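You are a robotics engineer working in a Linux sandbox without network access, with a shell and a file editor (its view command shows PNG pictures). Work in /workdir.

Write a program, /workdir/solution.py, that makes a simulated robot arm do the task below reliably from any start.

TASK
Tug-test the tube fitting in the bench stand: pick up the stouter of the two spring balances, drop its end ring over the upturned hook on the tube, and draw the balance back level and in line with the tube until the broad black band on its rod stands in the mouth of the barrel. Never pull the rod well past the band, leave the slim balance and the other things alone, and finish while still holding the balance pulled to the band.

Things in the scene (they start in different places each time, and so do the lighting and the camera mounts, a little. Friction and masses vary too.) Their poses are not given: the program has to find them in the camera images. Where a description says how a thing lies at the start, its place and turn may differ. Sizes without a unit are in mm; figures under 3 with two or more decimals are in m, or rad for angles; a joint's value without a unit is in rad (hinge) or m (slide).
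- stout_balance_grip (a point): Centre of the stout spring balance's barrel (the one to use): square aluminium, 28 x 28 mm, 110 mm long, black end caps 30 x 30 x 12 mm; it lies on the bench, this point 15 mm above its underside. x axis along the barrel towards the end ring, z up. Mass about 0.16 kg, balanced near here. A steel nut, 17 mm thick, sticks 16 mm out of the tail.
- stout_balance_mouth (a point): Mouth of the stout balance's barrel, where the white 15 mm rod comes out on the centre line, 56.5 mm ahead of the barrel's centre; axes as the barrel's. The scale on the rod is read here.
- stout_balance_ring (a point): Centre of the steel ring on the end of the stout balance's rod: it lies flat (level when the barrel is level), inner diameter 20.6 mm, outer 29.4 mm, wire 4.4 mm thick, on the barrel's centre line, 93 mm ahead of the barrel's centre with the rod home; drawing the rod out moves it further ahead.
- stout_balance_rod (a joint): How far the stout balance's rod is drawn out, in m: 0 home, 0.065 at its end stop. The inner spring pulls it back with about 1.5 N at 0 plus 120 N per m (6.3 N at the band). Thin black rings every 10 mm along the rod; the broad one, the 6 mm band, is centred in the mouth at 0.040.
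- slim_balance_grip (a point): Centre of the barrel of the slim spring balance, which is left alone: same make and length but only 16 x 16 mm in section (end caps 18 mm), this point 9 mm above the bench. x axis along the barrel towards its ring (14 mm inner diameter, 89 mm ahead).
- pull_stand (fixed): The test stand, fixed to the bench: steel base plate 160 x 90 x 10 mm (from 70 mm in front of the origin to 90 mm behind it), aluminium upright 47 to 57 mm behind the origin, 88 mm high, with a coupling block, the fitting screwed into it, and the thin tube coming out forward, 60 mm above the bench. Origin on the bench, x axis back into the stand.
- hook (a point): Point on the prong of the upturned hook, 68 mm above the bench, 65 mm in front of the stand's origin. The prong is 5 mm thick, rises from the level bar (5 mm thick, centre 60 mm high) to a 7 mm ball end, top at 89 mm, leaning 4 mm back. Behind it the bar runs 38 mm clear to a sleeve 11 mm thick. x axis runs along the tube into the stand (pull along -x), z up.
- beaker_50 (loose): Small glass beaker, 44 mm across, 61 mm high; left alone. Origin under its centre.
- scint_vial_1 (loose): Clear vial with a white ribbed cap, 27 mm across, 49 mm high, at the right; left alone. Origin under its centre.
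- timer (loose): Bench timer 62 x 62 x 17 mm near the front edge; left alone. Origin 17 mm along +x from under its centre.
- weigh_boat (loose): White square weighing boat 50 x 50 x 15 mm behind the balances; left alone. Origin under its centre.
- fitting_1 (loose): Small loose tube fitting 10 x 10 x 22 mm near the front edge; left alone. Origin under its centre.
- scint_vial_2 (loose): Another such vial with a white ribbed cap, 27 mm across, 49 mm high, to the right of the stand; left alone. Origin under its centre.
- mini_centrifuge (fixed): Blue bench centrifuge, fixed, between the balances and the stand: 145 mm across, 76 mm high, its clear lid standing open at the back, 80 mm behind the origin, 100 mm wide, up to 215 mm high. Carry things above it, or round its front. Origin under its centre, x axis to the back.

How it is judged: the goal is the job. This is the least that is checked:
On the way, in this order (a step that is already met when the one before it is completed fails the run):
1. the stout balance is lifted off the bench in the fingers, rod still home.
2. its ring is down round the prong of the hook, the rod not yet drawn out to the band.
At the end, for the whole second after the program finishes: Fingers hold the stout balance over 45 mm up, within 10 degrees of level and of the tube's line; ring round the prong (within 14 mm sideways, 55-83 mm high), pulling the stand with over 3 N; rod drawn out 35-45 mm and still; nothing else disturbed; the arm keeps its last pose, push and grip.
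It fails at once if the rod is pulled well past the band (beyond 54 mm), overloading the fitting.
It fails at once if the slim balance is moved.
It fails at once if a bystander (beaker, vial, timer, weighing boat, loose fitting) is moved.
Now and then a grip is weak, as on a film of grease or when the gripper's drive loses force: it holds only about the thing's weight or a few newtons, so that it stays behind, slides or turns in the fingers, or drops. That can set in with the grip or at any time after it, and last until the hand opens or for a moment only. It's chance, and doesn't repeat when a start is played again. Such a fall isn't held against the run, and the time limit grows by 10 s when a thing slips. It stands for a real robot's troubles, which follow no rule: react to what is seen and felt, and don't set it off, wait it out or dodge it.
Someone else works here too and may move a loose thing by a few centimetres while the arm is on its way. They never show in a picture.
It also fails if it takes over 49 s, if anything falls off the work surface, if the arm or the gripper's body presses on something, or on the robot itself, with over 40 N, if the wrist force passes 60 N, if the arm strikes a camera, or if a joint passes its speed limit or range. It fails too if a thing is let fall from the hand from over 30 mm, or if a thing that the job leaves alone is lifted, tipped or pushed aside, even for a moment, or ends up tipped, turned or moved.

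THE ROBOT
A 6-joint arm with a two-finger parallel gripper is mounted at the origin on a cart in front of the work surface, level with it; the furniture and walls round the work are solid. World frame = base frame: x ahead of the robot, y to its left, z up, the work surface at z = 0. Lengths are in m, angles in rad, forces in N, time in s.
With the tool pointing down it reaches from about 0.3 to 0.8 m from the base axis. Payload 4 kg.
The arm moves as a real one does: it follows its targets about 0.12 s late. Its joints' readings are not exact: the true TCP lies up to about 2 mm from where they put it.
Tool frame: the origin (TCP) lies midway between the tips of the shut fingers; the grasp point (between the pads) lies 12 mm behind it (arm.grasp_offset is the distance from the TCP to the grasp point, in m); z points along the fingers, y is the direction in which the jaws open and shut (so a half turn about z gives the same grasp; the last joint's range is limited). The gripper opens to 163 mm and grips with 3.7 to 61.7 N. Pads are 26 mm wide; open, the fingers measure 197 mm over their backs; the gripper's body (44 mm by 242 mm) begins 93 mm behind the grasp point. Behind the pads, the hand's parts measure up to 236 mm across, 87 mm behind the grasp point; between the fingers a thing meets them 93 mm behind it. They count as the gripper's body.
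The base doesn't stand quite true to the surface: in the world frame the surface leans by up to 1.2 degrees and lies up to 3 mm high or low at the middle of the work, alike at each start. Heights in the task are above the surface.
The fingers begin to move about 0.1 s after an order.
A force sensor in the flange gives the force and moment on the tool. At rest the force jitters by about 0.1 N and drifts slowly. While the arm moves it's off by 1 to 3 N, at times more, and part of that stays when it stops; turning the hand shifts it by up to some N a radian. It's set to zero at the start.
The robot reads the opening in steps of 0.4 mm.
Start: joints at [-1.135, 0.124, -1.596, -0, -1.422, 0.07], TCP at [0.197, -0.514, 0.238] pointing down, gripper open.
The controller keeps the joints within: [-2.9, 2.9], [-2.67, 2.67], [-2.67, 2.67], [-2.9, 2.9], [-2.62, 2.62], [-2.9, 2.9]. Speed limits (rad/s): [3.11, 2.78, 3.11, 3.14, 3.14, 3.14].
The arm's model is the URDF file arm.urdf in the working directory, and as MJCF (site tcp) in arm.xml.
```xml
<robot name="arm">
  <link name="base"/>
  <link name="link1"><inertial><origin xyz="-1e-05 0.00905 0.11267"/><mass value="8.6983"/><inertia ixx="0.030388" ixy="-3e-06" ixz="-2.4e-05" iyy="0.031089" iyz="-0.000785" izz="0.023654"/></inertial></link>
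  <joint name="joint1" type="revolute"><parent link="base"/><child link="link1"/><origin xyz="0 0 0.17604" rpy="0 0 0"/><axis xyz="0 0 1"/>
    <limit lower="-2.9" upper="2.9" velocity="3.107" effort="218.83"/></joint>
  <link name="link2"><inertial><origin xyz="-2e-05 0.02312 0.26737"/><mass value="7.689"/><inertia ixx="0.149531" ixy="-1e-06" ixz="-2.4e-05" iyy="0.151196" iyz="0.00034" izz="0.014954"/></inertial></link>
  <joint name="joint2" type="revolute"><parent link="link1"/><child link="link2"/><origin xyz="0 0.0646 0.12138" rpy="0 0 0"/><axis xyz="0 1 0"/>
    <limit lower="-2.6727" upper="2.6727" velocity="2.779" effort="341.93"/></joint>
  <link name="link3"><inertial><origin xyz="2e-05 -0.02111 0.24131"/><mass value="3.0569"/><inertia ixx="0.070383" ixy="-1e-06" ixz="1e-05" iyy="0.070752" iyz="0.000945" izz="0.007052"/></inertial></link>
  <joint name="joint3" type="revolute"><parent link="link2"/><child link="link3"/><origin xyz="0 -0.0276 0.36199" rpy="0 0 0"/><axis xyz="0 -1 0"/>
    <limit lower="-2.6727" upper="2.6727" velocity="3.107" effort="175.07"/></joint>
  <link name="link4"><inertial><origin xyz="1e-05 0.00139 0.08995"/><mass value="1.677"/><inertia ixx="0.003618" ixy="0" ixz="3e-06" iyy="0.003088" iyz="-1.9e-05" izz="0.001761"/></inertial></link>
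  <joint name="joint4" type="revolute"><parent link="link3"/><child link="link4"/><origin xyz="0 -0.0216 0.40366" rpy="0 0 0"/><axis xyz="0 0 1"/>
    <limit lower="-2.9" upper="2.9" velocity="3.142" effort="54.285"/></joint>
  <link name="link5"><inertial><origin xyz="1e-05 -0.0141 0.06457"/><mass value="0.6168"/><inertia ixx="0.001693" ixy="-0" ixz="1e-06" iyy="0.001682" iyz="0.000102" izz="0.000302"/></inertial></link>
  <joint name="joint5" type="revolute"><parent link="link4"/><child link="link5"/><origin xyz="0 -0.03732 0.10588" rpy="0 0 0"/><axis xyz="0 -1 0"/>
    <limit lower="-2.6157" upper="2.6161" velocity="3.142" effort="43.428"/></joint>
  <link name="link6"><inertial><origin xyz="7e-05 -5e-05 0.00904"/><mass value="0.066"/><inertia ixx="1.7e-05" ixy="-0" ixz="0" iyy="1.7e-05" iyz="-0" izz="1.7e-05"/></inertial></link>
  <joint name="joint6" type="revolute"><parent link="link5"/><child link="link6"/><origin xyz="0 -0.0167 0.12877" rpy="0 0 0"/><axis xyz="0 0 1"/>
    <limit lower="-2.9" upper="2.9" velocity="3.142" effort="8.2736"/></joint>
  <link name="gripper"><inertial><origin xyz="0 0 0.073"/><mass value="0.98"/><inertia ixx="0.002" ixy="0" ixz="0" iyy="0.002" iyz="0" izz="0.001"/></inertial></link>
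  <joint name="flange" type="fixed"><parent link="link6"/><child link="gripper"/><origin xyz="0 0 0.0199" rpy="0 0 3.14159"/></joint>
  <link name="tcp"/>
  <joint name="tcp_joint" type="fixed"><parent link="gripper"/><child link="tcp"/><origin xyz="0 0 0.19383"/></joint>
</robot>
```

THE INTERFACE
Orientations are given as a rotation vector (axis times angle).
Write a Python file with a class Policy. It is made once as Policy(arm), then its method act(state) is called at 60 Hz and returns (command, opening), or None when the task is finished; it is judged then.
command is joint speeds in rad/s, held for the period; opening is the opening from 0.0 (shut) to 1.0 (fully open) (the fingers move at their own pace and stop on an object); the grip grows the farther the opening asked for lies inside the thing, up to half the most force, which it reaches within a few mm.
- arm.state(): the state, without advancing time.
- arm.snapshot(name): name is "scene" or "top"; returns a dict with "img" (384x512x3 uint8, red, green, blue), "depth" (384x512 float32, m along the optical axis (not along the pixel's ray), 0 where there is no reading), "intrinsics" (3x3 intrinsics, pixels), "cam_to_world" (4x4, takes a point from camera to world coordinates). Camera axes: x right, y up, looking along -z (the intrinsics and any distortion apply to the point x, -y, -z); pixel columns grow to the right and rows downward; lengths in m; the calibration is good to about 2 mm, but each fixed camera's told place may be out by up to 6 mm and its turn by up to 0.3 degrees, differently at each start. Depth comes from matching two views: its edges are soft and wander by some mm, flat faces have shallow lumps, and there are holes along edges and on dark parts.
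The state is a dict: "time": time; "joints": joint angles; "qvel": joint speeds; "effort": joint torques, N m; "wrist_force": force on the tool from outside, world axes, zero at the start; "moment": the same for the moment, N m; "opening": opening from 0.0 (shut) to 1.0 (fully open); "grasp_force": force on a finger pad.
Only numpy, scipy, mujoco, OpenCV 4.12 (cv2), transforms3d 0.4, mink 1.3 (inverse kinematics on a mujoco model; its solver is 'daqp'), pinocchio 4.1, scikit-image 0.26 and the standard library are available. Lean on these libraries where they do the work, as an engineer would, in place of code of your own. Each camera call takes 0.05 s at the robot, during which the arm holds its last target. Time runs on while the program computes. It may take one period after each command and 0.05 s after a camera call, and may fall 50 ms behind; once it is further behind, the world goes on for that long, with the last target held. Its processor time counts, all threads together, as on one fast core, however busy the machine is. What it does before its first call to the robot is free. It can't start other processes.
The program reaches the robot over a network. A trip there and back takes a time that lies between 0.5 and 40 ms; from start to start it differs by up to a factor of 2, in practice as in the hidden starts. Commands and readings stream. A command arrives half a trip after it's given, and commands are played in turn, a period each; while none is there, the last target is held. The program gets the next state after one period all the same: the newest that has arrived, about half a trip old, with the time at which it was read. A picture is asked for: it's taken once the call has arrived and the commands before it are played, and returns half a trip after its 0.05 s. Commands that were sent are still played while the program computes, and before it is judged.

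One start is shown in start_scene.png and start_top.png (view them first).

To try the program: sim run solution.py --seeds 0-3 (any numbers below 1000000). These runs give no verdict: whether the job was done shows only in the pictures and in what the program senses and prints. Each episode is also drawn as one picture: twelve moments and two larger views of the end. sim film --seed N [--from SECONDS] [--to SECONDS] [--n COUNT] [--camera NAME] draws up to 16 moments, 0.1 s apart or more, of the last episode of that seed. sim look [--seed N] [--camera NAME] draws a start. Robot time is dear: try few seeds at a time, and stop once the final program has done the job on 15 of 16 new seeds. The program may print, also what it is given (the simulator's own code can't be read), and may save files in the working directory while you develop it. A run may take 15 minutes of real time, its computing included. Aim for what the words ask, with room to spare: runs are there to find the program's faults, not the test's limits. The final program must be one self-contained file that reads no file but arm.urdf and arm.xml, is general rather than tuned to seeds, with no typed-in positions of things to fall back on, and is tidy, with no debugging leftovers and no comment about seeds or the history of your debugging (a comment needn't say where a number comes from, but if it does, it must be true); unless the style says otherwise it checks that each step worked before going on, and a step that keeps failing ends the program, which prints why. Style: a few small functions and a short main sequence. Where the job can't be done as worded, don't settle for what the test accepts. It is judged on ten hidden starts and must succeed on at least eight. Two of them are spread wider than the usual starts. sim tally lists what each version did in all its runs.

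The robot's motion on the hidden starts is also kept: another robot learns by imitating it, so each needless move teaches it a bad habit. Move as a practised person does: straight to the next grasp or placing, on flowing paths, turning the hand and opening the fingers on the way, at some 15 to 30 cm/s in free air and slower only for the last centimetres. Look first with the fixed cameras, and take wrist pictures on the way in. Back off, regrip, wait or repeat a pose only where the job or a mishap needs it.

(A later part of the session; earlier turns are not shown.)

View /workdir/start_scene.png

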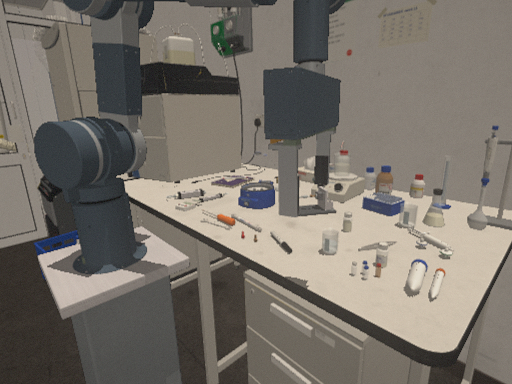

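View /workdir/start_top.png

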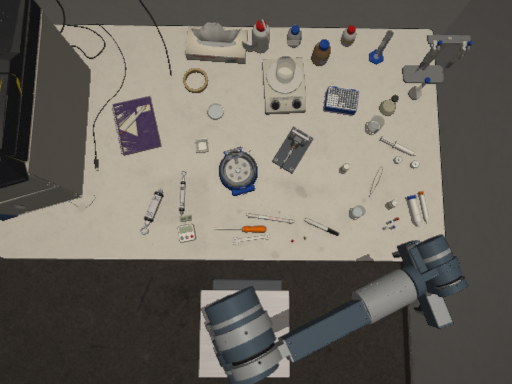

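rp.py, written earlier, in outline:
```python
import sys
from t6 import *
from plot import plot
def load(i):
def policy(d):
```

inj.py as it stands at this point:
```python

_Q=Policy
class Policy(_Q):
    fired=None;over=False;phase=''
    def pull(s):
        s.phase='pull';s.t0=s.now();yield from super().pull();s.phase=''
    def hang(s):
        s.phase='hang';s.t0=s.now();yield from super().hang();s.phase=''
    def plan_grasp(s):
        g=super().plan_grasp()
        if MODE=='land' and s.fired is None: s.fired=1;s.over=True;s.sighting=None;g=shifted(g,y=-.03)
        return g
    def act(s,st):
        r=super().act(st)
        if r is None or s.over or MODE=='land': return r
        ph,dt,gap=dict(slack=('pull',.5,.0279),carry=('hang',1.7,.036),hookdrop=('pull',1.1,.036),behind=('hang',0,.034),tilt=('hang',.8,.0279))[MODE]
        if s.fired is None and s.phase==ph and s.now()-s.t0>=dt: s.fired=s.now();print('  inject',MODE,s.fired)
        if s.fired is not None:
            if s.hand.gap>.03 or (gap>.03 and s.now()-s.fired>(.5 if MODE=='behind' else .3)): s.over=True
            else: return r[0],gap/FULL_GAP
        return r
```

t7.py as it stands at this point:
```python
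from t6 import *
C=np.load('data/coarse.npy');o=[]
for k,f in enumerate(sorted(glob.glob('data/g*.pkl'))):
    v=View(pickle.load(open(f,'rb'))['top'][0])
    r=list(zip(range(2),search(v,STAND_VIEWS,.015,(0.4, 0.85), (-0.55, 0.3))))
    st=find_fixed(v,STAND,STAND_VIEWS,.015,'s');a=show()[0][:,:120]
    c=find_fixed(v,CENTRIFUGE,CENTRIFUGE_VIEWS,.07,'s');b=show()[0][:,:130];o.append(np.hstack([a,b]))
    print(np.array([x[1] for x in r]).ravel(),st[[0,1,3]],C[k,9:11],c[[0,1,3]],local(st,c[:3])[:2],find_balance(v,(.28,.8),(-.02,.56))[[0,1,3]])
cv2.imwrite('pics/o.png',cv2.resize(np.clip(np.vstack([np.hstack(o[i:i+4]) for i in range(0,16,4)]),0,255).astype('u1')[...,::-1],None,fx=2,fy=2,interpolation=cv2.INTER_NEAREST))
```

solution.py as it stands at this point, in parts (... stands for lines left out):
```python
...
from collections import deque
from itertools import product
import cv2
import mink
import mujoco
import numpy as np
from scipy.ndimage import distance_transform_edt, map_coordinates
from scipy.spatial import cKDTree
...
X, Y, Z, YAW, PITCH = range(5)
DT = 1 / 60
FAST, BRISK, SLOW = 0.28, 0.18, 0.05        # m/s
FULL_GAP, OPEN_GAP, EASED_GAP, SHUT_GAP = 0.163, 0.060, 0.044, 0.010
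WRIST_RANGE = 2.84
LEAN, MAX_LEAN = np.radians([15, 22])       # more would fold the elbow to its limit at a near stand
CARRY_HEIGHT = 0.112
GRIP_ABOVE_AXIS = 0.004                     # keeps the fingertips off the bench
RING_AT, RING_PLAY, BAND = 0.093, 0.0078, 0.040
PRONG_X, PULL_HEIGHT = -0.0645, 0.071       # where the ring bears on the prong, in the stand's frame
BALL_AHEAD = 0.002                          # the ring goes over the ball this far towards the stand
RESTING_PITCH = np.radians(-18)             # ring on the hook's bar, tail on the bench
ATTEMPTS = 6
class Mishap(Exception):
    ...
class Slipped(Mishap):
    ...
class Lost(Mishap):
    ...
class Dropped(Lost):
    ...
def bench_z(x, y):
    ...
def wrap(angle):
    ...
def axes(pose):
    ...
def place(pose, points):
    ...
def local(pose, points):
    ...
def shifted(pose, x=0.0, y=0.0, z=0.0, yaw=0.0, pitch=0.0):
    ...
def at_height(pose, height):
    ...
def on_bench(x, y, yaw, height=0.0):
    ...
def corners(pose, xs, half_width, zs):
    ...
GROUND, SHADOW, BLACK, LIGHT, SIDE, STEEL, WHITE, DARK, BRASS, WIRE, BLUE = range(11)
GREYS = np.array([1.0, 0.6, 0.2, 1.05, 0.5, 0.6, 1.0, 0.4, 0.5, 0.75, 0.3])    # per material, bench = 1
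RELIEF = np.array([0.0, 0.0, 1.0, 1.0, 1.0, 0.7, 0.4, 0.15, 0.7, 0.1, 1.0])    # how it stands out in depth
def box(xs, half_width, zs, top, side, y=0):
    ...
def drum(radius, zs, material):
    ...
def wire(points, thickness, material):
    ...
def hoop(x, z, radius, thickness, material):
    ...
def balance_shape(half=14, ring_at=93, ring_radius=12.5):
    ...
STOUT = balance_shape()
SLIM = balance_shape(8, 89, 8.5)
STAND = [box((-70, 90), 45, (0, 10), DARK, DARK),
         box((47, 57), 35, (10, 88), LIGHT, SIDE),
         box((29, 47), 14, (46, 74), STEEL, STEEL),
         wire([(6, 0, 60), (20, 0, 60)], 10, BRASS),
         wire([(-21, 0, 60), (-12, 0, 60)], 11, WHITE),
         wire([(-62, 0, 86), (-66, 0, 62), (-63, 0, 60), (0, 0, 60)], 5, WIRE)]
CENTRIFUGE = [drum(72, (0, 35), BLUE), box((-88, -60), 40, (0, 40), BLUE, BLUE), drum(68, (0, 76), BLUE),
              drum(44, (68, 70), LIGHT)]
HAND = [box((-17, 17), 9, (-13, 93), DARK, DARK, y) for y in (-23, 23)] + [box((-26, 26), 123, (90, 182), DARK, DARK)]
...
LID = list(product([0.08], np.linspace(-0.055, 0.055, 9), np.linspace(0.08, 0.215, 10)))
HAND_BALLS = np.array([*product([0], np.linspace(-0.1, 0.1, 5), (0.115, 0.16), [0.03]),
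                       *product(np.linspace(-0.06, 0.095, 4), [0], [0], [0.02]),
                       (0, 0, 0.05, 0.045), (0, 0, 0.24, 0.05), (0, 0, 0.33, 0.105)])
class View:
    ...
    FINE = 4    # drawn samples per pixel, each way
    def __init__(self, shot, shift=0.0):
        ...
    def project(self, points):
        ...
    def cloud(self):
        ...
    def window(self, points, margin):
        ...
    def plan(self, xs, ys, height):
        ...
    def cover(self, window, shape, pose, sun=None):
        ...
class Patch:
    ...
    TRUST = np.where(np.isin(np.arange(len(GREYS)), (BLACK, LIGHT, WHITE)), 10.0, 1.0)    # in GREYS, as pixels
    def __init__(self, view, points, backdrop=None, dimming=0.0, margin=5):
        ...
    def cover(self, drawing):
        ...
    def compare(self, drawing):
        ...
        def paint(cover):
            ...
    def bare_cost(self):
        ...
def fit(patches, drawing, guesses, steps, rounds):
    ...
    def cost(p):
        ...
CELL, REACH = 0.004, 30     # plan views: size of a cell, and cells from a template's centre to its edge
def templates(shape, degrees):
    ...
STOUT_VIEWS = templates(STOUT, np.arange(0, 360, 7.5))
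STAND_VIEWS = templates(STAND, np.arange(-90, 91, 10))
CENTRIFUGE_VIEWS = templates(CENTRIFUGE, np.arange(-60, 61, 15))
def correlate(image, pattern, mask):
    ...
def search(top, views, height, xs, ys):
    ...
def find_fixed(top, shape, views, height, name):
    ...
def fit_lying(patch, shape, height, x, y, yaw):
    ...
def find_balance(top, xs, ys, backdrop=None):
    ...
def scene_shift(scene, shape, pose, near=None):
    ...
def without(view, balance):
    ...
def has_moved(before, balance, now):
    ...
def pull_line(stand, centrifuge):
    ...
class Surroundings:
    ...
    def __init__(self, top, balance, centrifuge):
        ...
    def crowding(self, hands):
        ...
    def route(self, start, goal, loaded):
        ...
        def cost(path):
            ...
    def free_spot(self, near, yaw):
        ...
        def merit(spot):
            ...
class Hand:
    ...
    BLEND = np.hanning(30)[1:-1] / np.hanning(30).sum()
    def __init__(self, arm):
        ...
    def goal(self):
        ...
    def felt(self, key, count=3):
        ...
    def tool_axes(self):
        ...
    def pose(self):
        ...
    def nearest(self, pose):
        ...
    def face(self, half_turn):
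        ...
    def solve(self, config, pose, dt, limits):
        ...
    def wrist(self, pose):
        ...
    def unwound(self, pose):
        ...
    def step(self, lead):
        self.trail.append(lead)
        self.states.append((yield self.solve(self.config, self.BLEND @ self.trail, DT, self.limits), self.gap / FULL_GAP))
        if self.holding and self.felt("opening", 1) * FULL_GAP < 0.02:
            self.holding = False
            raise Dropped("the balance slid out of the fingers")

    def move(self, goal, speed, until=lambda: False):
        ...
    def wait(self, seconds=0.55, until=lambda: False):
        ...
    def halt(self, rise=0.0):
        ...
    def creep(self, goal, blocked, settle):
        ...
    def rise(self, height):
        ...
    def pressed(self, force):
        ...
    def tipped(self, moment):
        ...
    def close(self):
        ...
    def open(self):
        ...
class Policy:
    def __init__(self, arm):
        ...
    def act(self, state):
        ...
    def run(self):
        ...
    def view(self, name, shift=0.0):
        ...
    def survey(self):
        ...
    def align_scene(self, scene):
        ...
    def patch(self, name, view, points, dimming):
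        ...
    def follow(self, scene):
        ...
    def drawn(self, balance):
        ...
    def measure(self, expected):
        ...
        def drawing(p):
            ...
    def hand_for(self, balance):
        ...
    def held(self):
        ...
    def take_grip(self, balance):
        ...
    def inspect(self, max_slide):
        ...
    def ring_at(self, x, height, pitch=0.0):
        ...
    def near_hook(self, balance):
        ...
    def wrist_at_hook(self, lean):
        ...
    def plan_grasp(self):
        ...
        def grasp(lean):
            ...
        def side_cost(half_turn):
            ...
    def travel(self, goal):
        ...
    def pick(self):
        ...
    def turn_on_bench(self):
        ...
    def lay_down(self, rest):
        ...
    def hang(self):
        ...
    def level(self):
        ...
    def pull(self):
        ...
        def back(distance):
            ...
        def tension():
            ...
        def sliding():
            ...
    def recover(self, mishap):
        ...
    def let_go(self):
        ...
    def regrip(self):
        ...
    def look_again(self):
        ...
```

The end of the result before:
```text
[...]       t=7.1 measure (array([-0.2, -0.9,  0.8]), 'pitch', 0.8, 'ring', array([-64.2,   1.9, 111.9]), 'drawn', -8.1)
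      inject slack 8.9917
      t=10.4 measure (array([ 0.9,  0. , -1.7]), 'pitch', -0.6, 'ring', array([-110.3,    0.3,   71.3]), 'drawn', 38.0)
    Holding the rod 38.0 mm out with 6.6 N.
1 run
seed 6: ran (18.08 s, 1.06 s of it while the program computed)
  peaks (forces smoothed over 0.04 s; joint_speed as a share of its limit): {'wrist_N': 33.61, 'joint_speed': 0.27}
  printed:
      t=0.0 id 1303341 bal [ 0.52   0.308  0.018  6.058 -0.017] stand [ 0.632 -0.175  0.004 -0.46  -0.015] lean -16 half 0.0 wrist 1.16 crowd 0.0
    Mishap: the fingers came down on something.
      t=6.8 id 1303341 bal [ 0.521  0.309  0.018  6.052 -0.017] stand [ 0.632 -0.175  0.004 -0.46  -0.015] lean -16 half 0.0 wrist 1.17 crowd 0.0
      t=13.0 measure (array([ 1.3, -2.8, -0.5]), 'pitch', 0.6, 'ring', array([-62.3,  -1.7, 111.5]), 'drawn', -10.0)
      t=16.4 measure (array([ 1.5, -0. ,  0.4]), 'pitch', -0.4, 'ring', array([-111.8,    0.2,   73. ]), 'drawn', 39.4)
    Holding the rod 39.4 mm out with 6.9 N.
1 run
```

```bash
cd /workdir; python3 -c "
import pickle
d=pickle.load(open('data/r1275353.pkl','rb'));print([(round(l[0]['grasp_force'],1),round(l[0]['opening']*163,1)) for l in d['log'][-120::10]])"
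mk(){ (cat solution.py rec.py; echo "MODE='$1'"; cat inj.py) > dev_$1.py; }
mk hookdrop; mk behind;  sim run dev_hookdrop.py --seeds 6| grep -v drawn,; sim run dev_behind.py --seeds 10 | grep -v drawn,
```

```text
[(30.6, 28.1), (30.6, 28.1), (30.6, 28.1), (30.6, 28.1), (18.2, 28.1), (10.6, 28.1), (10.8, 28.1), (10.8, 28.1), (10.8, 28.1), (10.6, 28.1), (10.3, 28.1), (10.3, 28.1)]
seed 6: ran (22.44 s, 1.38 s of it while the program computed)
  peaks (forces smoothed over 0.04 s; joint_speed as a share of its limit): {'wrist_N': 6.8, 'joint_speed': 0.27}
  printed:
      t=0.0 id 1350579 bal [ 0.52   0.308  0.018  6.058 -0.017] stand [ 0.632 -0.175  0.004 -0.46  -0.015] lean -16 half 0.0 wrist 1.16 crowd 0.0
      t=8.0 measure (array([ 1.1, -2.6, -0.5]), 'pitch', 0.7, 'ring', array([-62.4,  -1.6, 111.3]), 'drawn', -9.9)
      inject hookdrop 10.5333
    Mishap: the balance slid out of the fingers.
      t=12.9 measure (array([ 3.1, -1. ,  4.1]), 'pitch', -12.1, 'ring', array([-59.8,  -0.9,  63.1]), 'drawn', -18.8)
      t=12.9 id 1350579 bal [ 0.499 -0.112  0.031  5.837 -0.384] stand [ 0.632 -0.175  0.004 -0.46  -0.015] lean -22 half 0.0 wrist 0.62 crowd 0.0
      t=18.0 measure (array([-1.4, -0. ,  1.9]), 'pitch', 2.3, 'ring', array([-64.7,   0.2,  68.4]), 'drawn', -7.7)
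      t=20.7 measure (array([1.1, 0. , 0.8]), 'pitch', -0.1, 'ring', array([-112.1,    0.3,   72.8]), 'drawn', 39.8)
    Holding the rod 39.8 mm out with 6.7 N.
1 run
seed 10: ran (16.32 s, 0.7 s of it while the program computed)
  peaks (forces smoothed over 0.04 s; joint_speed as a share of its limit): {'wrist_N': 7.14, 'joint_speed': 0.23}
  printed:
      t=0.0 id 1399755 bal [ 0.543  0.309  0.018  1.208 -0.008] stand [ 0.633 -0.31   0.004 -0.573 -0.014] lean -15 half 0.0 wrist -0.88 crowd 0.0
      inject behind 5.475
    Mishap: the balance slid out of the fingers.
      t=6.2 id 1399755 bal [ 0.543  0.309  0.018  1.208 -0.008] stand [ 0.633 -0.31   0.004 -0.573 -0.014] lean -15 half 0.0 wrist -0.88 crowd 0.0
      t=11.3 measure (array([-7.5,  3.1,  0.5]), 'pitch', 0.8, 'ring', array([-71.2,   5.1, 112.2]), 'drawn', -1.1)
      t=14.6 measure (array([ 0.6, -0. , -1.4]), 'pitch', -0.6, 'ring', array([-111.6,    0.3,   71.7]), 'drawn', 39.3)
    Holding the rod 39.3 mm out with 6.0 N.
1 run
```

```bash
cd /workdir; python3 - <<'E'
s=open('inj.py').read()
s=s.replace("            else: return r[0],gap/FULL_GAP","""            else:
                if gap<.03:
                    s.gp=getattr(s,'gp',gap)+np.clip(st['grasp_force']-(1.6 if MODE=='slack' else 1.1),-3,6)*1.2e-6;gap=s.gp
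                return r[0],gap/FULL_GAP""").replace("slack=('pull',.5,","slack=('pull',.0,").replace("tilt=('hang',.8","tilt=('hang',.4")
s=s.replace("        return g\n","        if MODE=='tilt' and s.fired is None: g=shifted(g,x=-.014)-[0,0,-.004,0,0]\n        return g\n")
open('inj.py','w').write(s)
E
mk(){ (cat solution.py rec.py; echo "MODE='$1'"; cat inj.py) > dev_$1.py; }
mk slack; mk tilt; mk carry; sim run dev_slack.py --seeds 5| grep -v drawn,; sim run dev_tilt.py --seeds 12 | grep -v drawn,;  sim run dev_carry.py --seeds 10 | grep -v drawn,
```

```text
seed 5: ran (23.6 s, 1.58 s of it while the program computed)
  peaks (forces smoothed over 0.04 s; joint_speed as a share of its limit): {'wrist_N': 22.91, 'joint_speed': 0.58}
  printed:
      t=0.0 id 1441085 bal [ 0.437  0.138  0.016  1.616 -0.001] stand [ 0.632 -0.209  0.004 -0.508 -0.015] lean -15 half 0.0 wrist -1.62 crowd 0.0
      t=7.1 measure (array([-0.4, -1.5,  1.1]), 'pitch', 0.9, 'ring', array([-64.5,   1.2, 111.9]), 'drawn', -7.8)
      inject slack 8.55
      t=10.1 measure None
    Mishap: the balance is not seen in the fingers.
      t=14.0 measure (array([1.7, 1.5, 2.6]), 'pitch', -10.9, 'ring', array([-65.2,   3.7,  59.6]), 'drawn', -12.7)
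      t=14.0 id 1441085 bal [ 0.499 -0.134  0.03   5.809 -0.363] stand [ 0.632 -0.209  0.004 -0.508 -0.015] lean -22 half 0.0 wrist 0.59 crowd 0.0
      t=19.2 measure (array([-0.5,  0. ,  1.8]), 'pitch', 1.5, 'ring', array([-63.7,   0.5,  69.5]), 'drawn', -8.6)
      t=21.9 measure (array([ 0.7,  0. , -0.5]), 'pitch', -1.1, 'ring', array([-111.4,    0.3,   73.3]), 'drawn', 39.1)
    Holding the rod 39.1 mm out with 6.4 N.
1 run
seed 12: ran (27.61 s, 2.01 s of it while the program computed)
  peaks (forces smoothed over 0.04 s; joint_speed as a share of its limit): {'wrist_N': 5.3, 'joint_speed': 0.4}
  printed:
      t=0.0 id 1488948 bal [ 0.479  0.251  0.017  1.399 -0.005] stand [ 0.623 -0.229  0.004 -0.564 -0.014] lean -15 half 0.0 wrist -1.18 crowd 0.0
      inject tilt 5.5917
      t=7.6 measure None
    Mishap: the balance is not seen in the fingers.
      t=13.1 id 1488948 bal [ 0.455  0.132  0.016  6.758 -0.017] stand [ 0.623 -0.229  0.004 -0.564 -0.014] lean -16 half 0.0 wrist -0.18 crowd 0.0
      t=19.2 measure (array([-6.3,  2. ,  0.4]), 'pitch', -0.2, 'ring', array([-70.5,   4.3, 112.6]), 'drawn', -1.8)
    Mishap: the ring came down on the prong's end.
      t=20.6 measure (array([0.4, 0.2, 0.1]), 'pitch', -1.1, 'ring', array([-61.6,   0.3, 114.6]), 'drawn', -10.7)
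    Mishap: the ring came down on the prong's end.
      t=22.0 measure (array([ 0.5,  0.3, -0.3]), 'pitch', -1.8, 'ring', array([-61.5,  -0.7, 116.1]), 'drawn', -10.9)
    Mishap: the ring came down on the prong's end.
      t=23.4 measure (array([0.6, 0.9, 0. ]), 'pitch', -2.0, 'ring', array([-61.9,   0.5, 120.2]), 'drawn', -10.7)
    Mishap: the ring came down on the prong's end.
      t=24.9 measure (array([ 0.3, -0. , -0.1]), 'pitch', -1.9, 'ring', array([-62.6,   0.1, 123.2]), 'drawn', -10.3)
    Mishap: the ring came down on the prong's end.
    Giving up: 6 attempts failed, the last because the ring came down on the prong's end.
1 run
seed 10: ran (30.3 s, 1.47 s of it while the program computed)
  peaks (forces smoothed over 0.04 s; joint_speed as a share of its limit): {'wrist_N': 11.21, 'joint_speed': 0.27}
  printed:
      t=0.0 id 1537383 bal [ 0.543  0.309  0.018  1.208 -0.008] stand [ 0.633 -0.31   0.004 -0.573 -0.014] lean -15 half 0.0 wrist -0.88 crowd 0.0
      inject carry 7.2
    Mishap: the balance slid out of the fingers.
      t=9.2 id 1537383 bal [ 0.428  0.077  0.016  5.916 -0.016] stand [ 0.633 -0.31   0.004 -0.573 -0.014] lean -16 half 0.0 wrist 1.0 crowd 0.0
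      t=15.1 measure None
    Mishap: the balance is not seen in the fingers.
      t=20.4 id 1537383 bal [ 0.543 -0.132  0.018  5.703 -0.014] stand [ 0.633 -0.31   0.004 -0.573 -0.014] lean -16 half 0.0 wrist 0.63 crowd 0.0
      t=25.3 measure (array([-0.5,  2.4,  0.8]), 'pitch', 0.8, 'ring', array([-61.7,   4.3, 114.1]), 'drawn', -10.6)
      t=28.6 measure (array([-0.2, -0. , -0.8]), 'pitch', -0.3, 'ring', array([-111.5,    0.5,   72. ]), 'drawn', 39.2)
    Holding the rod 39.2 mm out with 6.1 N.
1 run
```

```bash
cd /workdir; cat > sh.py <<'E'
from rp import *
rows=[]
for i in sys.argv[1:]:
    d=load(i);a,P=policy(d);r={'top':[],'scene':[]}
    sh=d['shots']
    for k in range(2,len(sh)-1):
        if {sh[k][0],sh[k+1][0]}=={'top','scene'} and abs(sh[k+1][2]['time']-sh[k][2]['time'])<.15 and len(r['top'])<5:
            for n,s,st in sh[k:k+2]:
                p=View(s).project(place(d['stand'],(-.15,.0,.06))+(np.array([0,.2,0]) if abs(st['joints'][0]+.55)<.12 else 0)).astype(int)
                im=cv2.resize(s['img'][p[1]-32:p[1]+32,p[0]-38:p[0]+38,::-1],None,fx=5,fy=5,interpolation=cv2.INTER_CUBIC);cv2.putText(im,f"{i} {st['time']:.1f}",(0,15),0,.5,(0,0,255));r[n].append(im)
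    for n in r:rows.append(np.hstack((r[n]+[r[n][0]*0]*5)[:5]))
cv2.imwrite('pics/o.png',np.vstack(rows))
E
python3 sh.py 1441085 1488948 1537383
```

View /workdir/pics/o.png

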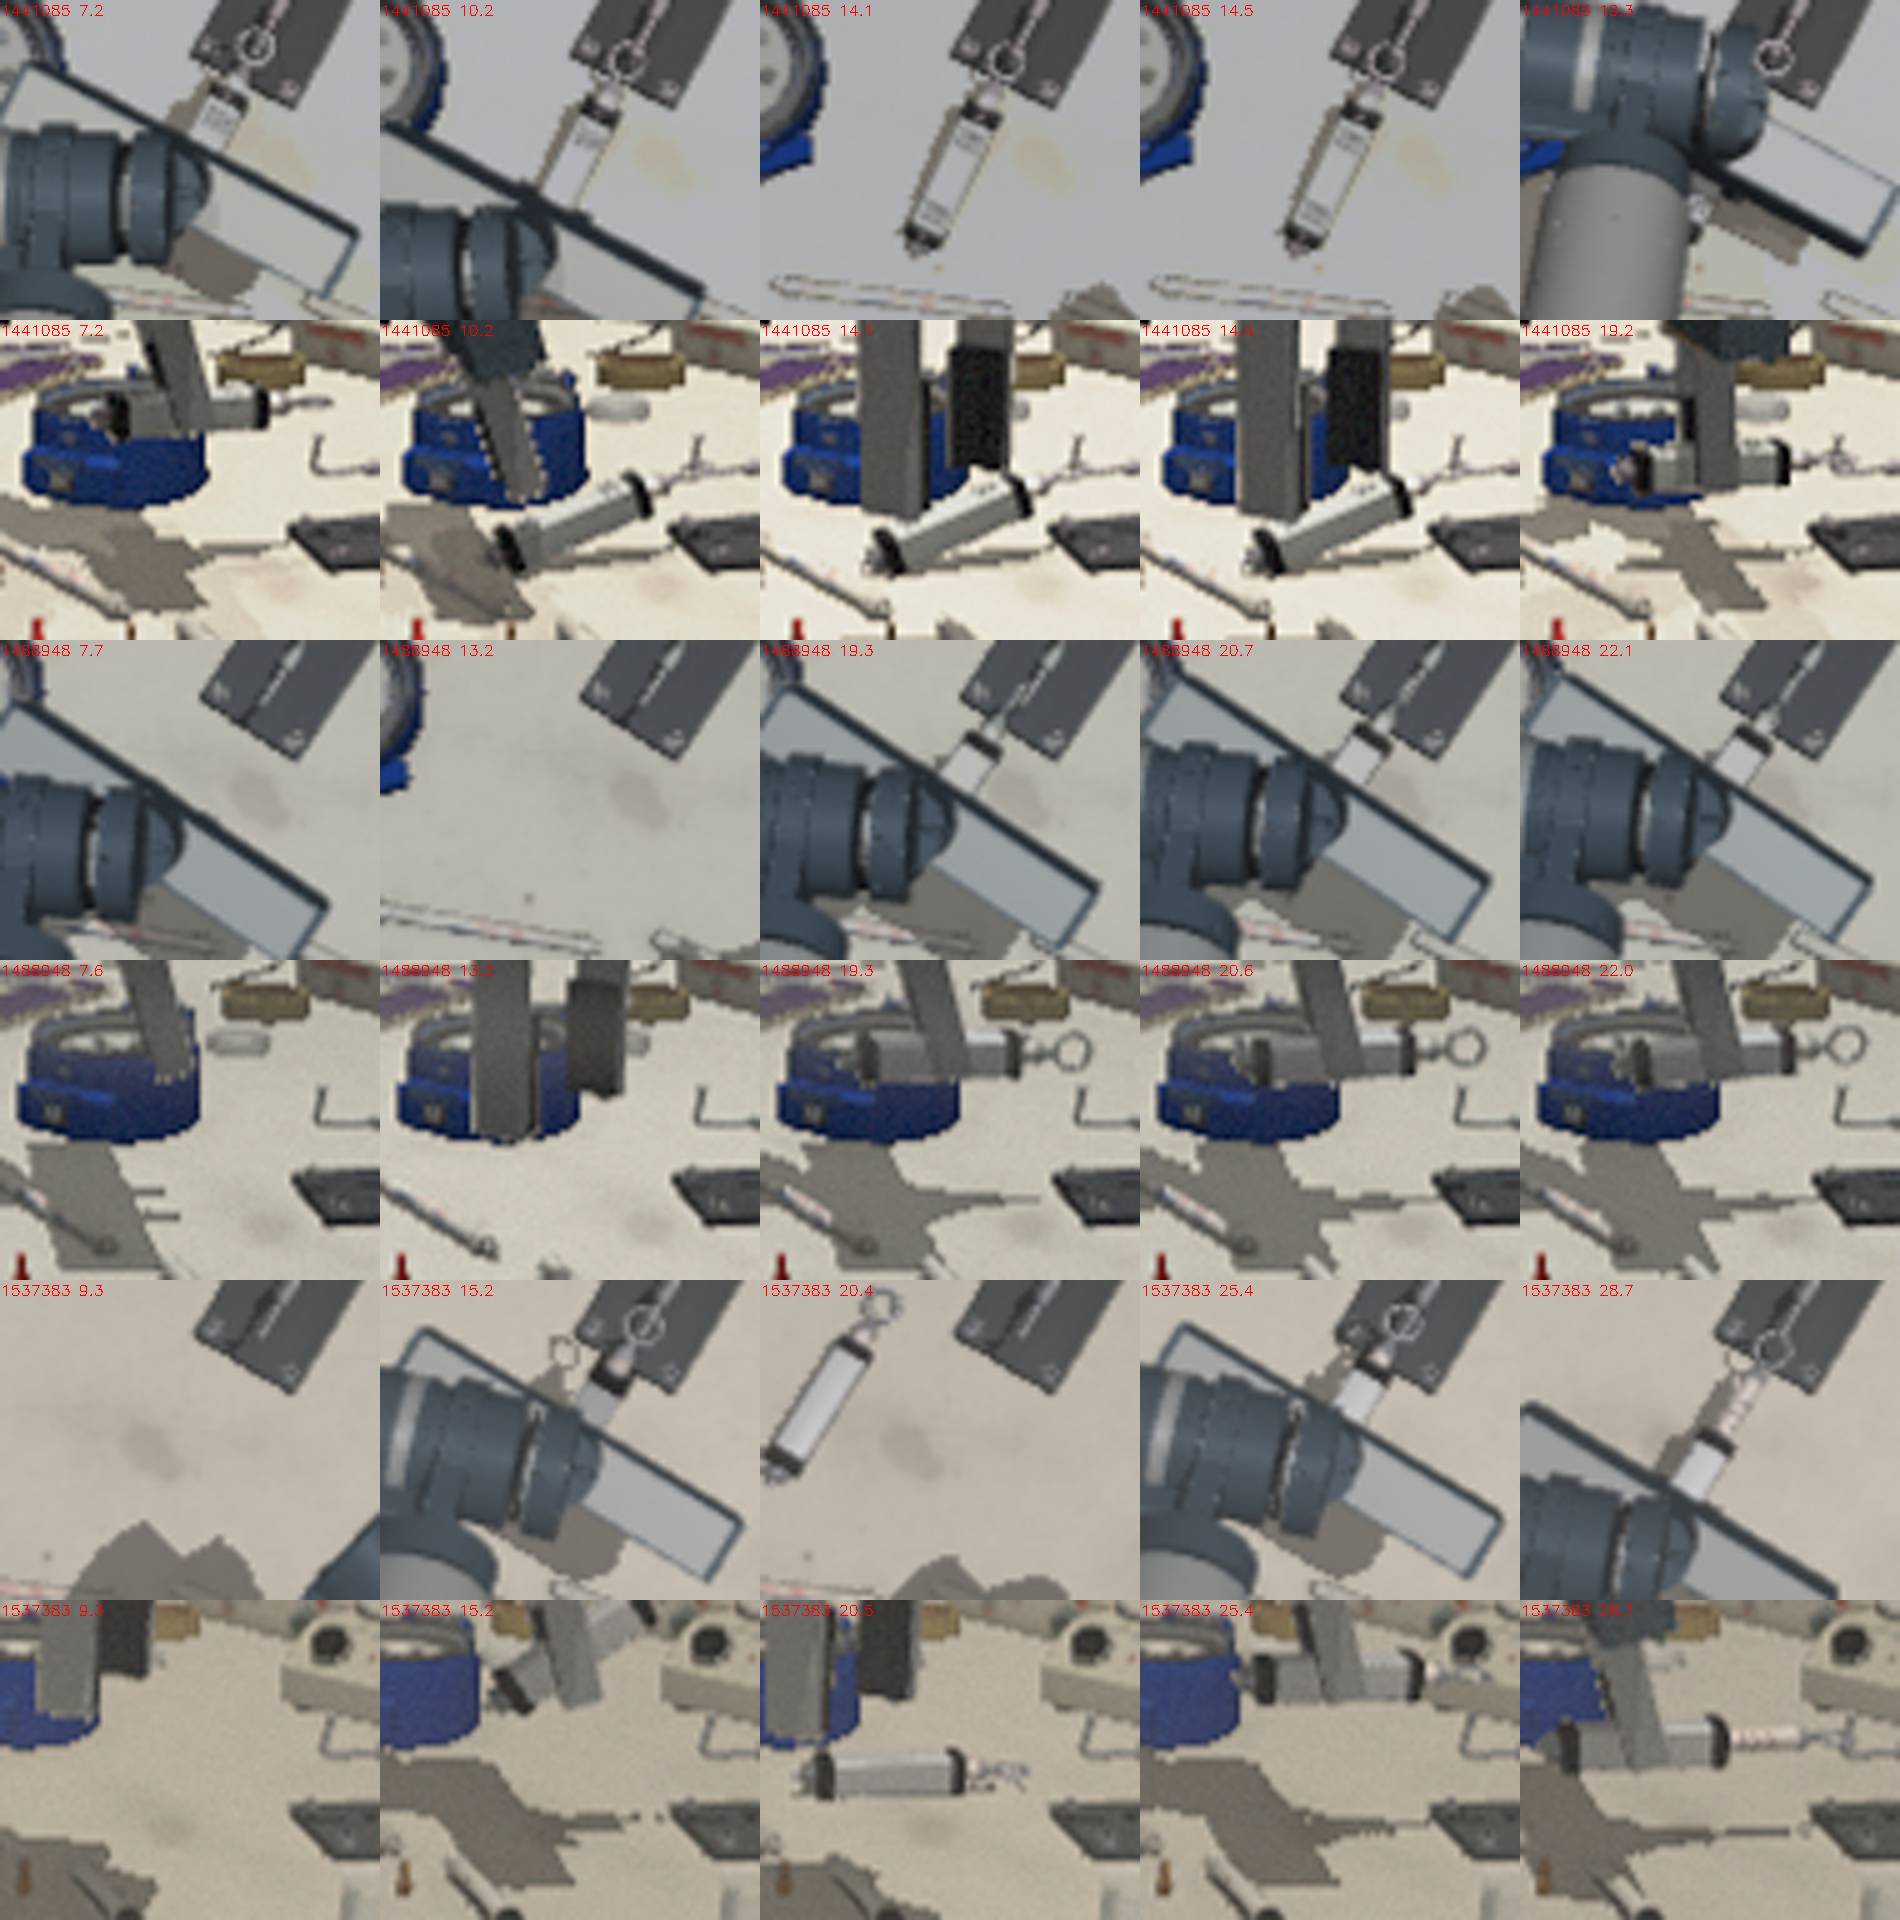

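```bash
cd /workdir; mkdir -p looks; for s in $(seq 100 147); do p=$(sim look --seed $s --camera top | sed 's/.*: //'); mv $p looks/$s.png; done; python3 - <<'E'
import cv2,numpy as np
ims=[]
for s in range(100,148):
    im=cv2.imread(f'looks/{s}.png');k=im.shape[1]/512
    im=cv2.resize(im[int(110*k):int(260*k),int(95*k):int(345*k)],(325,195),interpolation=cv2.INTER_CUBIC);cv2.putText(im,str(s),(140,15),0,.5,(0,0,255));ims.append(im)
cv2.imwrite('pics/o.png',np.vstack([np.hstack(ims[i:i+6]) for i in range(0,48,6)]))
E
```

View /workdir/pics/o.png

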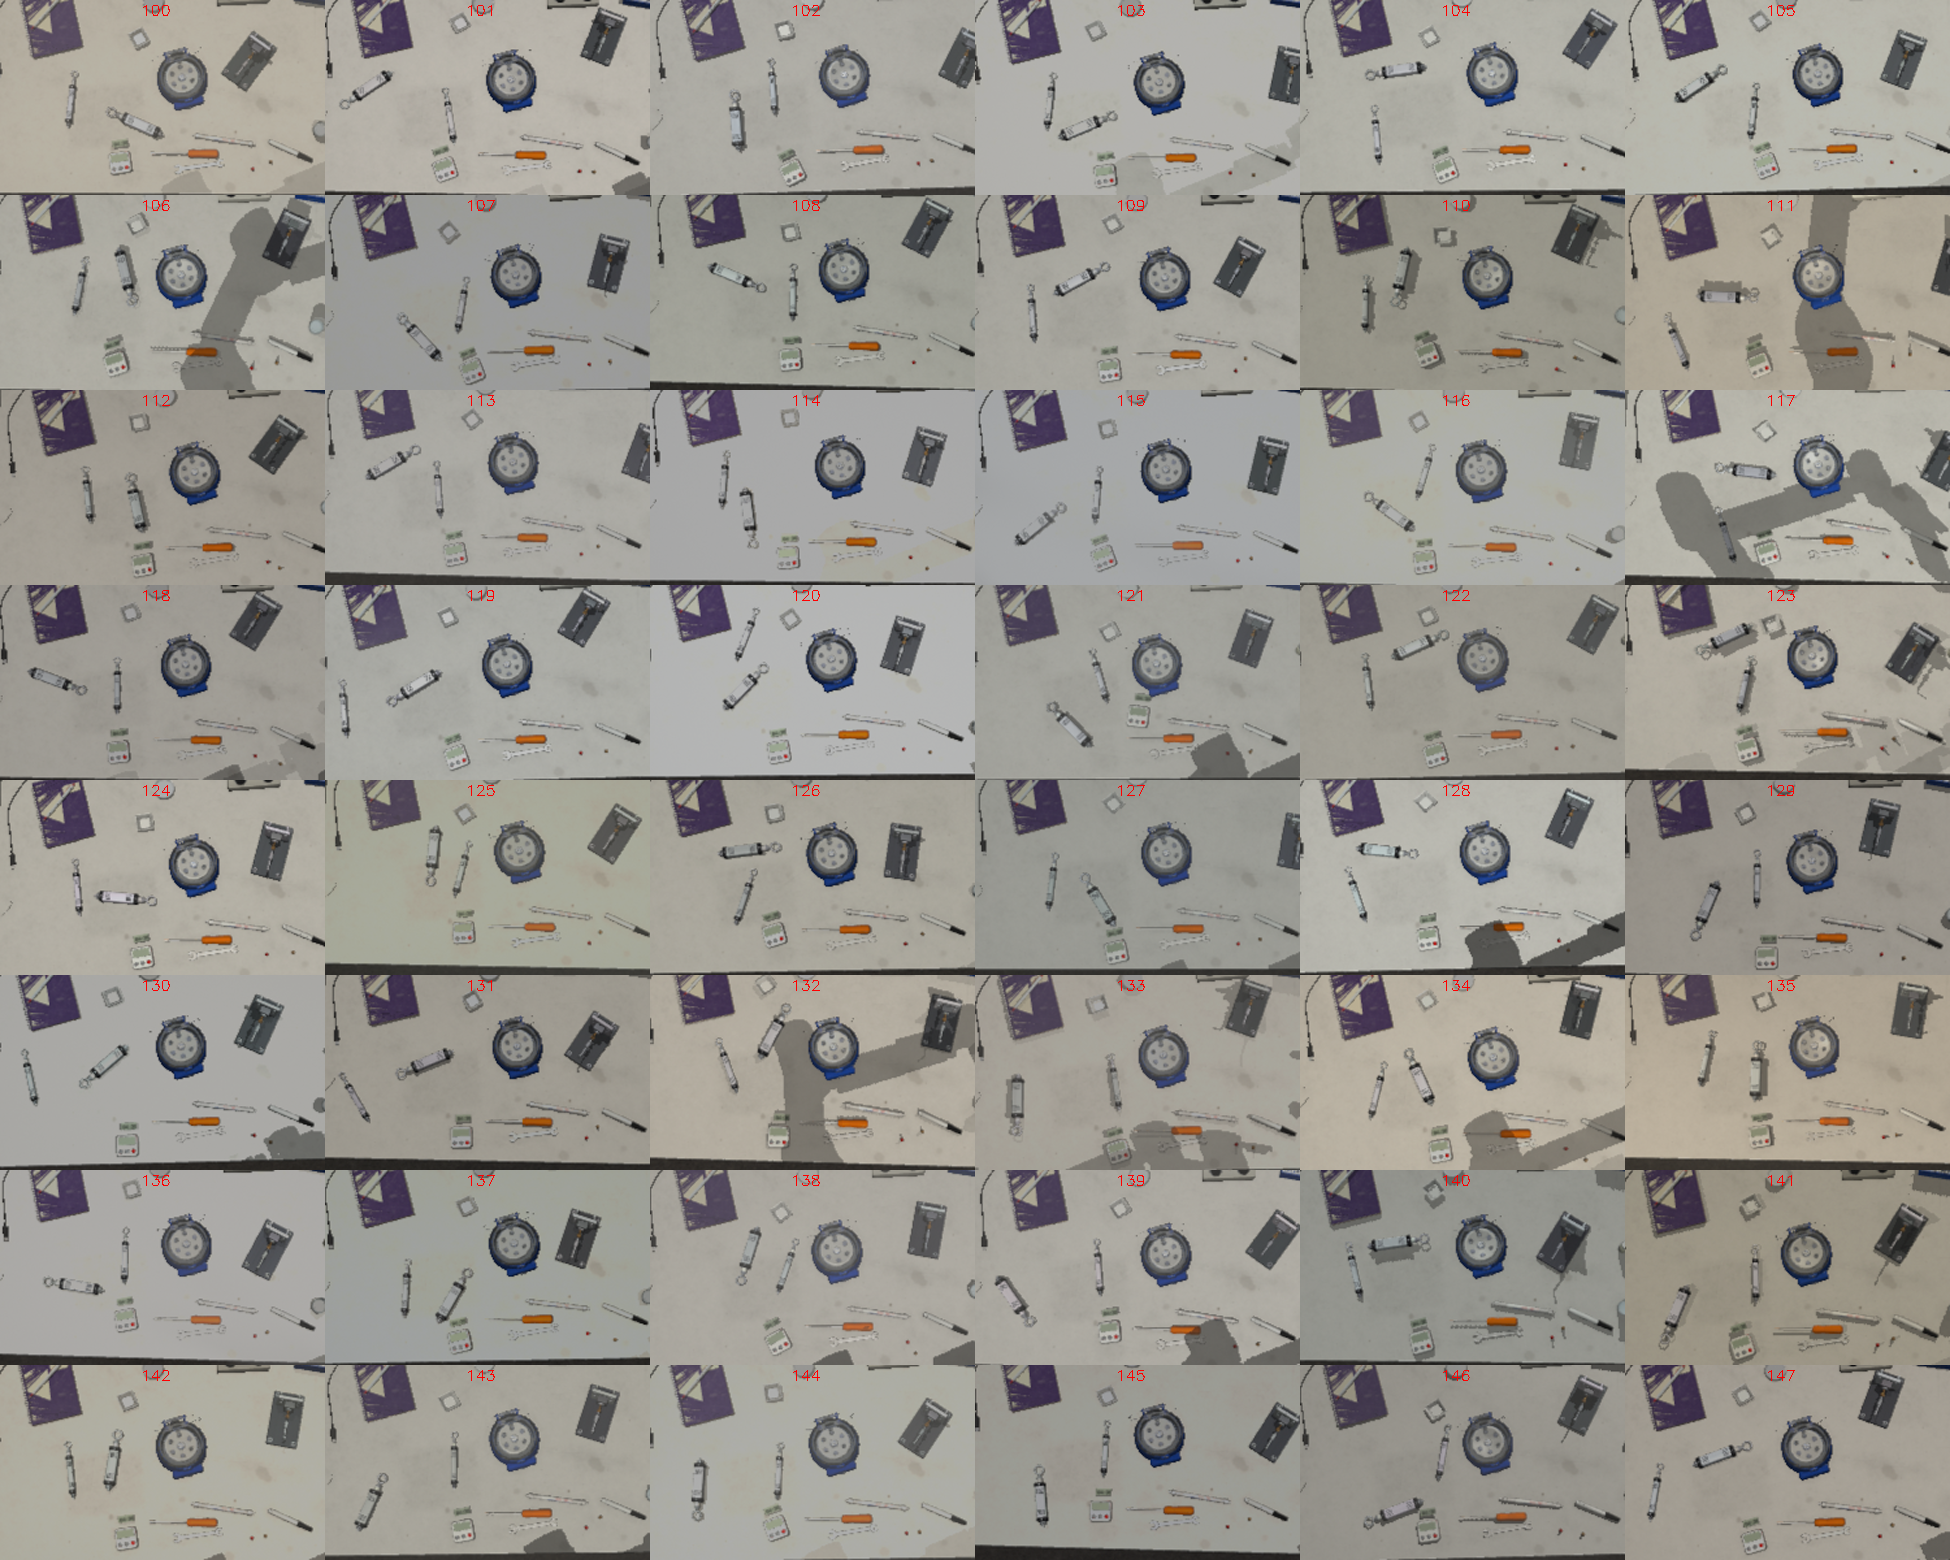

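```bash
cd /workdir; python3 - <<'E'
s=open('solution.py').read()
a='''        if self.holding and self.felt("opening", 1) * FULL_GAP < 0.02:'''
assert a in s
s=s.replace(a,'''        if self.holding and (self.felt("opening", 1) * FULL_GAP < 0.02 or self.felt("grasp_force", 12) < 0.1):''')
open('solution.py','w').write(s)
E
cat solution.py rec.py > dev.py; sim run dev.py --seeds 106,132,117,146,125,133,101,123 | grep -v drawn,
```

```text
seed 106: stopped at 3.99 s: the arm or the gripper's body pressed on something with over 40 N (gripper body/arm wrist3 on mini_centrifuge_c0) (3.99 s, 0.55 s of it while the program computed)
  peaks (forces smoothed over 0.04 s; joint_speed as a share of its limit): {'wrist_N': 58.32, 'joint_speed': 0.21}
  printed:
      t=0.0 id 1804906 bal [0.595 0.191 0.019 3.411 0.018] stand [ 0.692 -0.272  0.005 -0.409 -0.016] lean 6 half 3.141592653589793 wrist 0.12 crowd 0.024
seed 132: ran (16.94 s, 1.32 s of it while the program computed)
  peaks (forces smoothed over 0.04 s; joint_speed as a share of its limit): {'wrist_N': 7.63, 'joint_speed': 0.32}
  printed:
      t=0.0 id 1804839 bal [ 0.614  0.206  0.019  5.847 -0.015] stand [ 0.667 -0.285  0.004 -0.204 -0.017] lean -16 half 0.0 wrist 1.13 crowd 0.0
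    Mishap: the balance slid out of the fingers.
      t=6.2 id 1804839 bal [ 0.614  0.206  0.019  5.847 -0.015] stand [ 0.667 -0.285  0.004 -0.204 -0.017] lean -16 half 0.0 wrist 1.13 crowd 0.0
    The balance has been moved.
      t=6.7 id 1804839 bal [ 0.61   0.205  0.019  5.844 -0.015] stand [ 0.667 -0.285  0.004 -0.204 -0.017] lean -16 half 0.0 wrist 1.13 crowd 0.0
      t=11.9 measure (array([-4.8, -3.9, -3.2]), 'pitch', 0.1, 'ring', array([-67.1,  -2.5, 110.4]), 'drawn', -5.2)
      t=15.2 measure (array([ 0. , -0. ,  2.1]), 'pitch', 0.0, 'ring', array([-113.5,    0.1,   74. ]), 'drawn', 41.2)
    Holding the rod 41.2 mm out with 7.5 N.
seed 117: ran (19.57 s, 1.88 s of it while the program computed)
  peaks (forces smoothed over 0.04 s; joint_speed as a share of its limit): {'wrist_N': 6.69, 'joint_speed': 0.33}; upsets: ['stout_balance was moved 29 mm at 3.2 s']
  printed:
      t=0.0 id 1804758 bal [ 0.556  0.225  0.018  1.464 -0.004] stand [ 0.595 -0.332  0.003 -0.471 -0.015] lean -15 half 0.0 wrist -1.33 crowd 0.0
    The balance has been moved.
    Mishap: the balance has been moved out of sight.
      t=7.0 id 1804758 bal [ 0.57   0.251  0.019  7.786 -0.003] stand [ 0.595 -0.332  0.003 -0.471 -0.015] lean -15 half 0.0 wrist -1.33 crowd 0.0
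    The balance has been moved.
      t=9.5 id 1804758 bal [ 0.568  0.252  0.019  7.794 -0.003] stand [ 0.595 -0.332  0.003 -0.471 -0.015] lean -15 half 0.0 wrist -1.33 crowd 0.0
      t=14.4 measure (array([-11.5,  -2.2,   0.5]), 'pitch', -0.2, 'ring', array([-74.4,  -0.1, 114.4]), 'drawn', 2.1)
      t=17.9 measure (array([ 0.4,  0. , -1.3]), 'pitch', 0.2, 'ring', array([-112.9,    0. ,   70.6]), 'drawn', 40.6)
    Holding the rod 40.6 mm out with 7.3 N.
seed 146: ran (13.22 s, 0.84 s of it while the program computed)
  peaks (forces smoothed over 0.04 s; joint_speed as a share of its limit): {'wrist_N': 7.12, 'joint_speed': 0.42}
  printed:
      t=0.0 id 1804711 bal [0.397 0.288 0.016 1.921 0.004] stand [ 0.687 -0.241  0.005 -0.475 -0.015] lean -15 half 0.0 wrist -1.58 crowd 0.0
      t=8.2 measure (array([-6.9,  0.6,  0.1]), 'pitch', 2.9, 'ring', array([-71. ,   3.9, 108.1]), 'drawn', -1.4)
      t=11.6 measure (array([ 1.4,  0. , -0.1]), 'pitch', 0.9, 'ring', array([-113. ,    0.2,   70.5]), 'drawn', 40.7)
    Holding the rod 40.7 mm out with 6.6 N.
seed 125: ran (15.49 s, 1.02 s of it while the program computed)
  peaks (forces smoothed over 0.04 s; joint_speed as a share of its limit): {'wrist_N': 6.9, 'joint_speed': 0.7}; upsets: ['stout_balance was moved 32 mm at 3.3 s']
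  printed:
      t=0.0 id 1815072 bal [0.584 0.279 0.019 3.076 0.018] stand [ 0.632 -0.24   0.004 -0.559 -0.014] lean -14 half 0.0 wrist -2.67 crowd 0.0
    The balance has been moved.
      t=4.1 id 1815072 bal [0.614 0.298 0.02  3.089 0.018] stand [ 0.632 -0.24   0.004 -0.559 -0.014] lean -14 half 0.0 wrist -2.67 crowd 0.0
      t=10.4 measure (array([-6.8, -5.4,  0.1]), 'pitch', -0.1, 'ring', array([-69. ,  -4.6, 114.9]), 'drawn', -3.3)
      t=13.8 measure (array([0.5, 0. , 0.8]), 'pitch', 1.3, 'ring', array([-113.7,    0.4,   70.7]), 'drawn', 41.4)
    Holding the rod 41.4 mm out with 6.6 N.
seed 133: ran (15.22 s, 1.02 s of it while the program computed)
  peaks (forces smoothed over 0.04 s; joint_speed as a share of its limit): {'wrist_N': 7.03, 'joint_speed': 0.51}; upsets: ['stout_balance was moved 21 mm at 3.6 s']
  printed:
      t=0.0 id 1833921 bal [0.474 0.452 0.017 3.145 0.018] stand [ 0.723 -0.215  0.006 -0.362 -0.016] lean 6 half 0.0 wrist -2.23 crowd 0.0
    The balance has been moved.
      t=4.5 id 1833921 bal [0.471 0.433 0.017 3.145 0.018] stand [ 0.723 -0.215  0.006 -0.362 -0.016] lean -14 half 0.0 wrist -2.48 crowd 0.0
      t=10.2 measure (array([8.6, 1.6, 0.7]), 'pitch', 0.3, 'ring', array([-54.4,   2.2, 113.9]), 'drawn', -17.9)
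      t=13.5 measure (array([-0.3, -0. , -0.9]), 'pitch', 0.9, 'ring', array([-111.5,    0. ,   69.8]), 'drawn', 39.2)
    Holding the rod 39.2 mm out with 6.1 N.
seed 101: ran (14.46 s, 0.87 s of it while the program computed)
  peaks (forces smoothed over 0.04 s; joint_speed as a share of its limit): {'wrist_N': 6.92, 'joint_speed': 0.32}
  printed:
      t=0.0 id 1838354 bal [0.562 0.432 0.019 2.219 0.009] stand [ 0.719 -0.238  0.005 -0.351 -0.016] lean -14 half 0.0 wrist -1.73 crowd 0.0
      t=9.4 measure (array([ 5.8, -1.4,  1.1]), 'pitch', 0.4, 'ring', array([-57.3,   1.4, 114.4]), 'drawn', -15.0)
      t=12.8 measure (array([-0.1,  0. ,  0.1]), 'pitch', 0.9, 'ring', array([-112.8,    0.1,   70.6]), 'drawn', 40.5)
    Holding the rod 40.5 mm out with 6.1 N.
seed 123: ran (14.75 s, 1.14 s of it while the program computed)
  peaks (forces smoothed over 0.04 s; joint_speed as a share of its limit): {'wrist_N': 6.76, 'joint_speed': 0.6}; upsets: ['stout_balance was moved 18 mm at 3.2 s']
  printed:
      t=0.0 id 1840851 bal [0.647 0.278 0.02  2.042 0.006] stand [ 0.603 -0.247  0.003 -0.549 -0.014] lean -15 half 0.0 wrist -1.8 crowd 0.0
    The balance has been moved.
      t=4.2 id 1840851 bal [0.659 0.268 0.02  1.991 0.006] stand [ 0.603 -0.247  0.003 -0.549 -0.014] lean -15 half 0.0 wrist -1.77 crowd 0.0
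      t=9.6 measure (array([-5.3,  8.6,  2.5]), 'pitch', -0.4, 'ring', array([-67.9,   9.5, 117.3]), 'drawn', -4.4)
      t=13.1 measure (array([-0.3,  0. ,  0.2]), 'pitch', 0.5, 'ring', array([-114.3,    0.3,   71.6]), 'drawn', 42.0)
    Holding the rod 42.0 mm out with 7.2 N.
8 run
```

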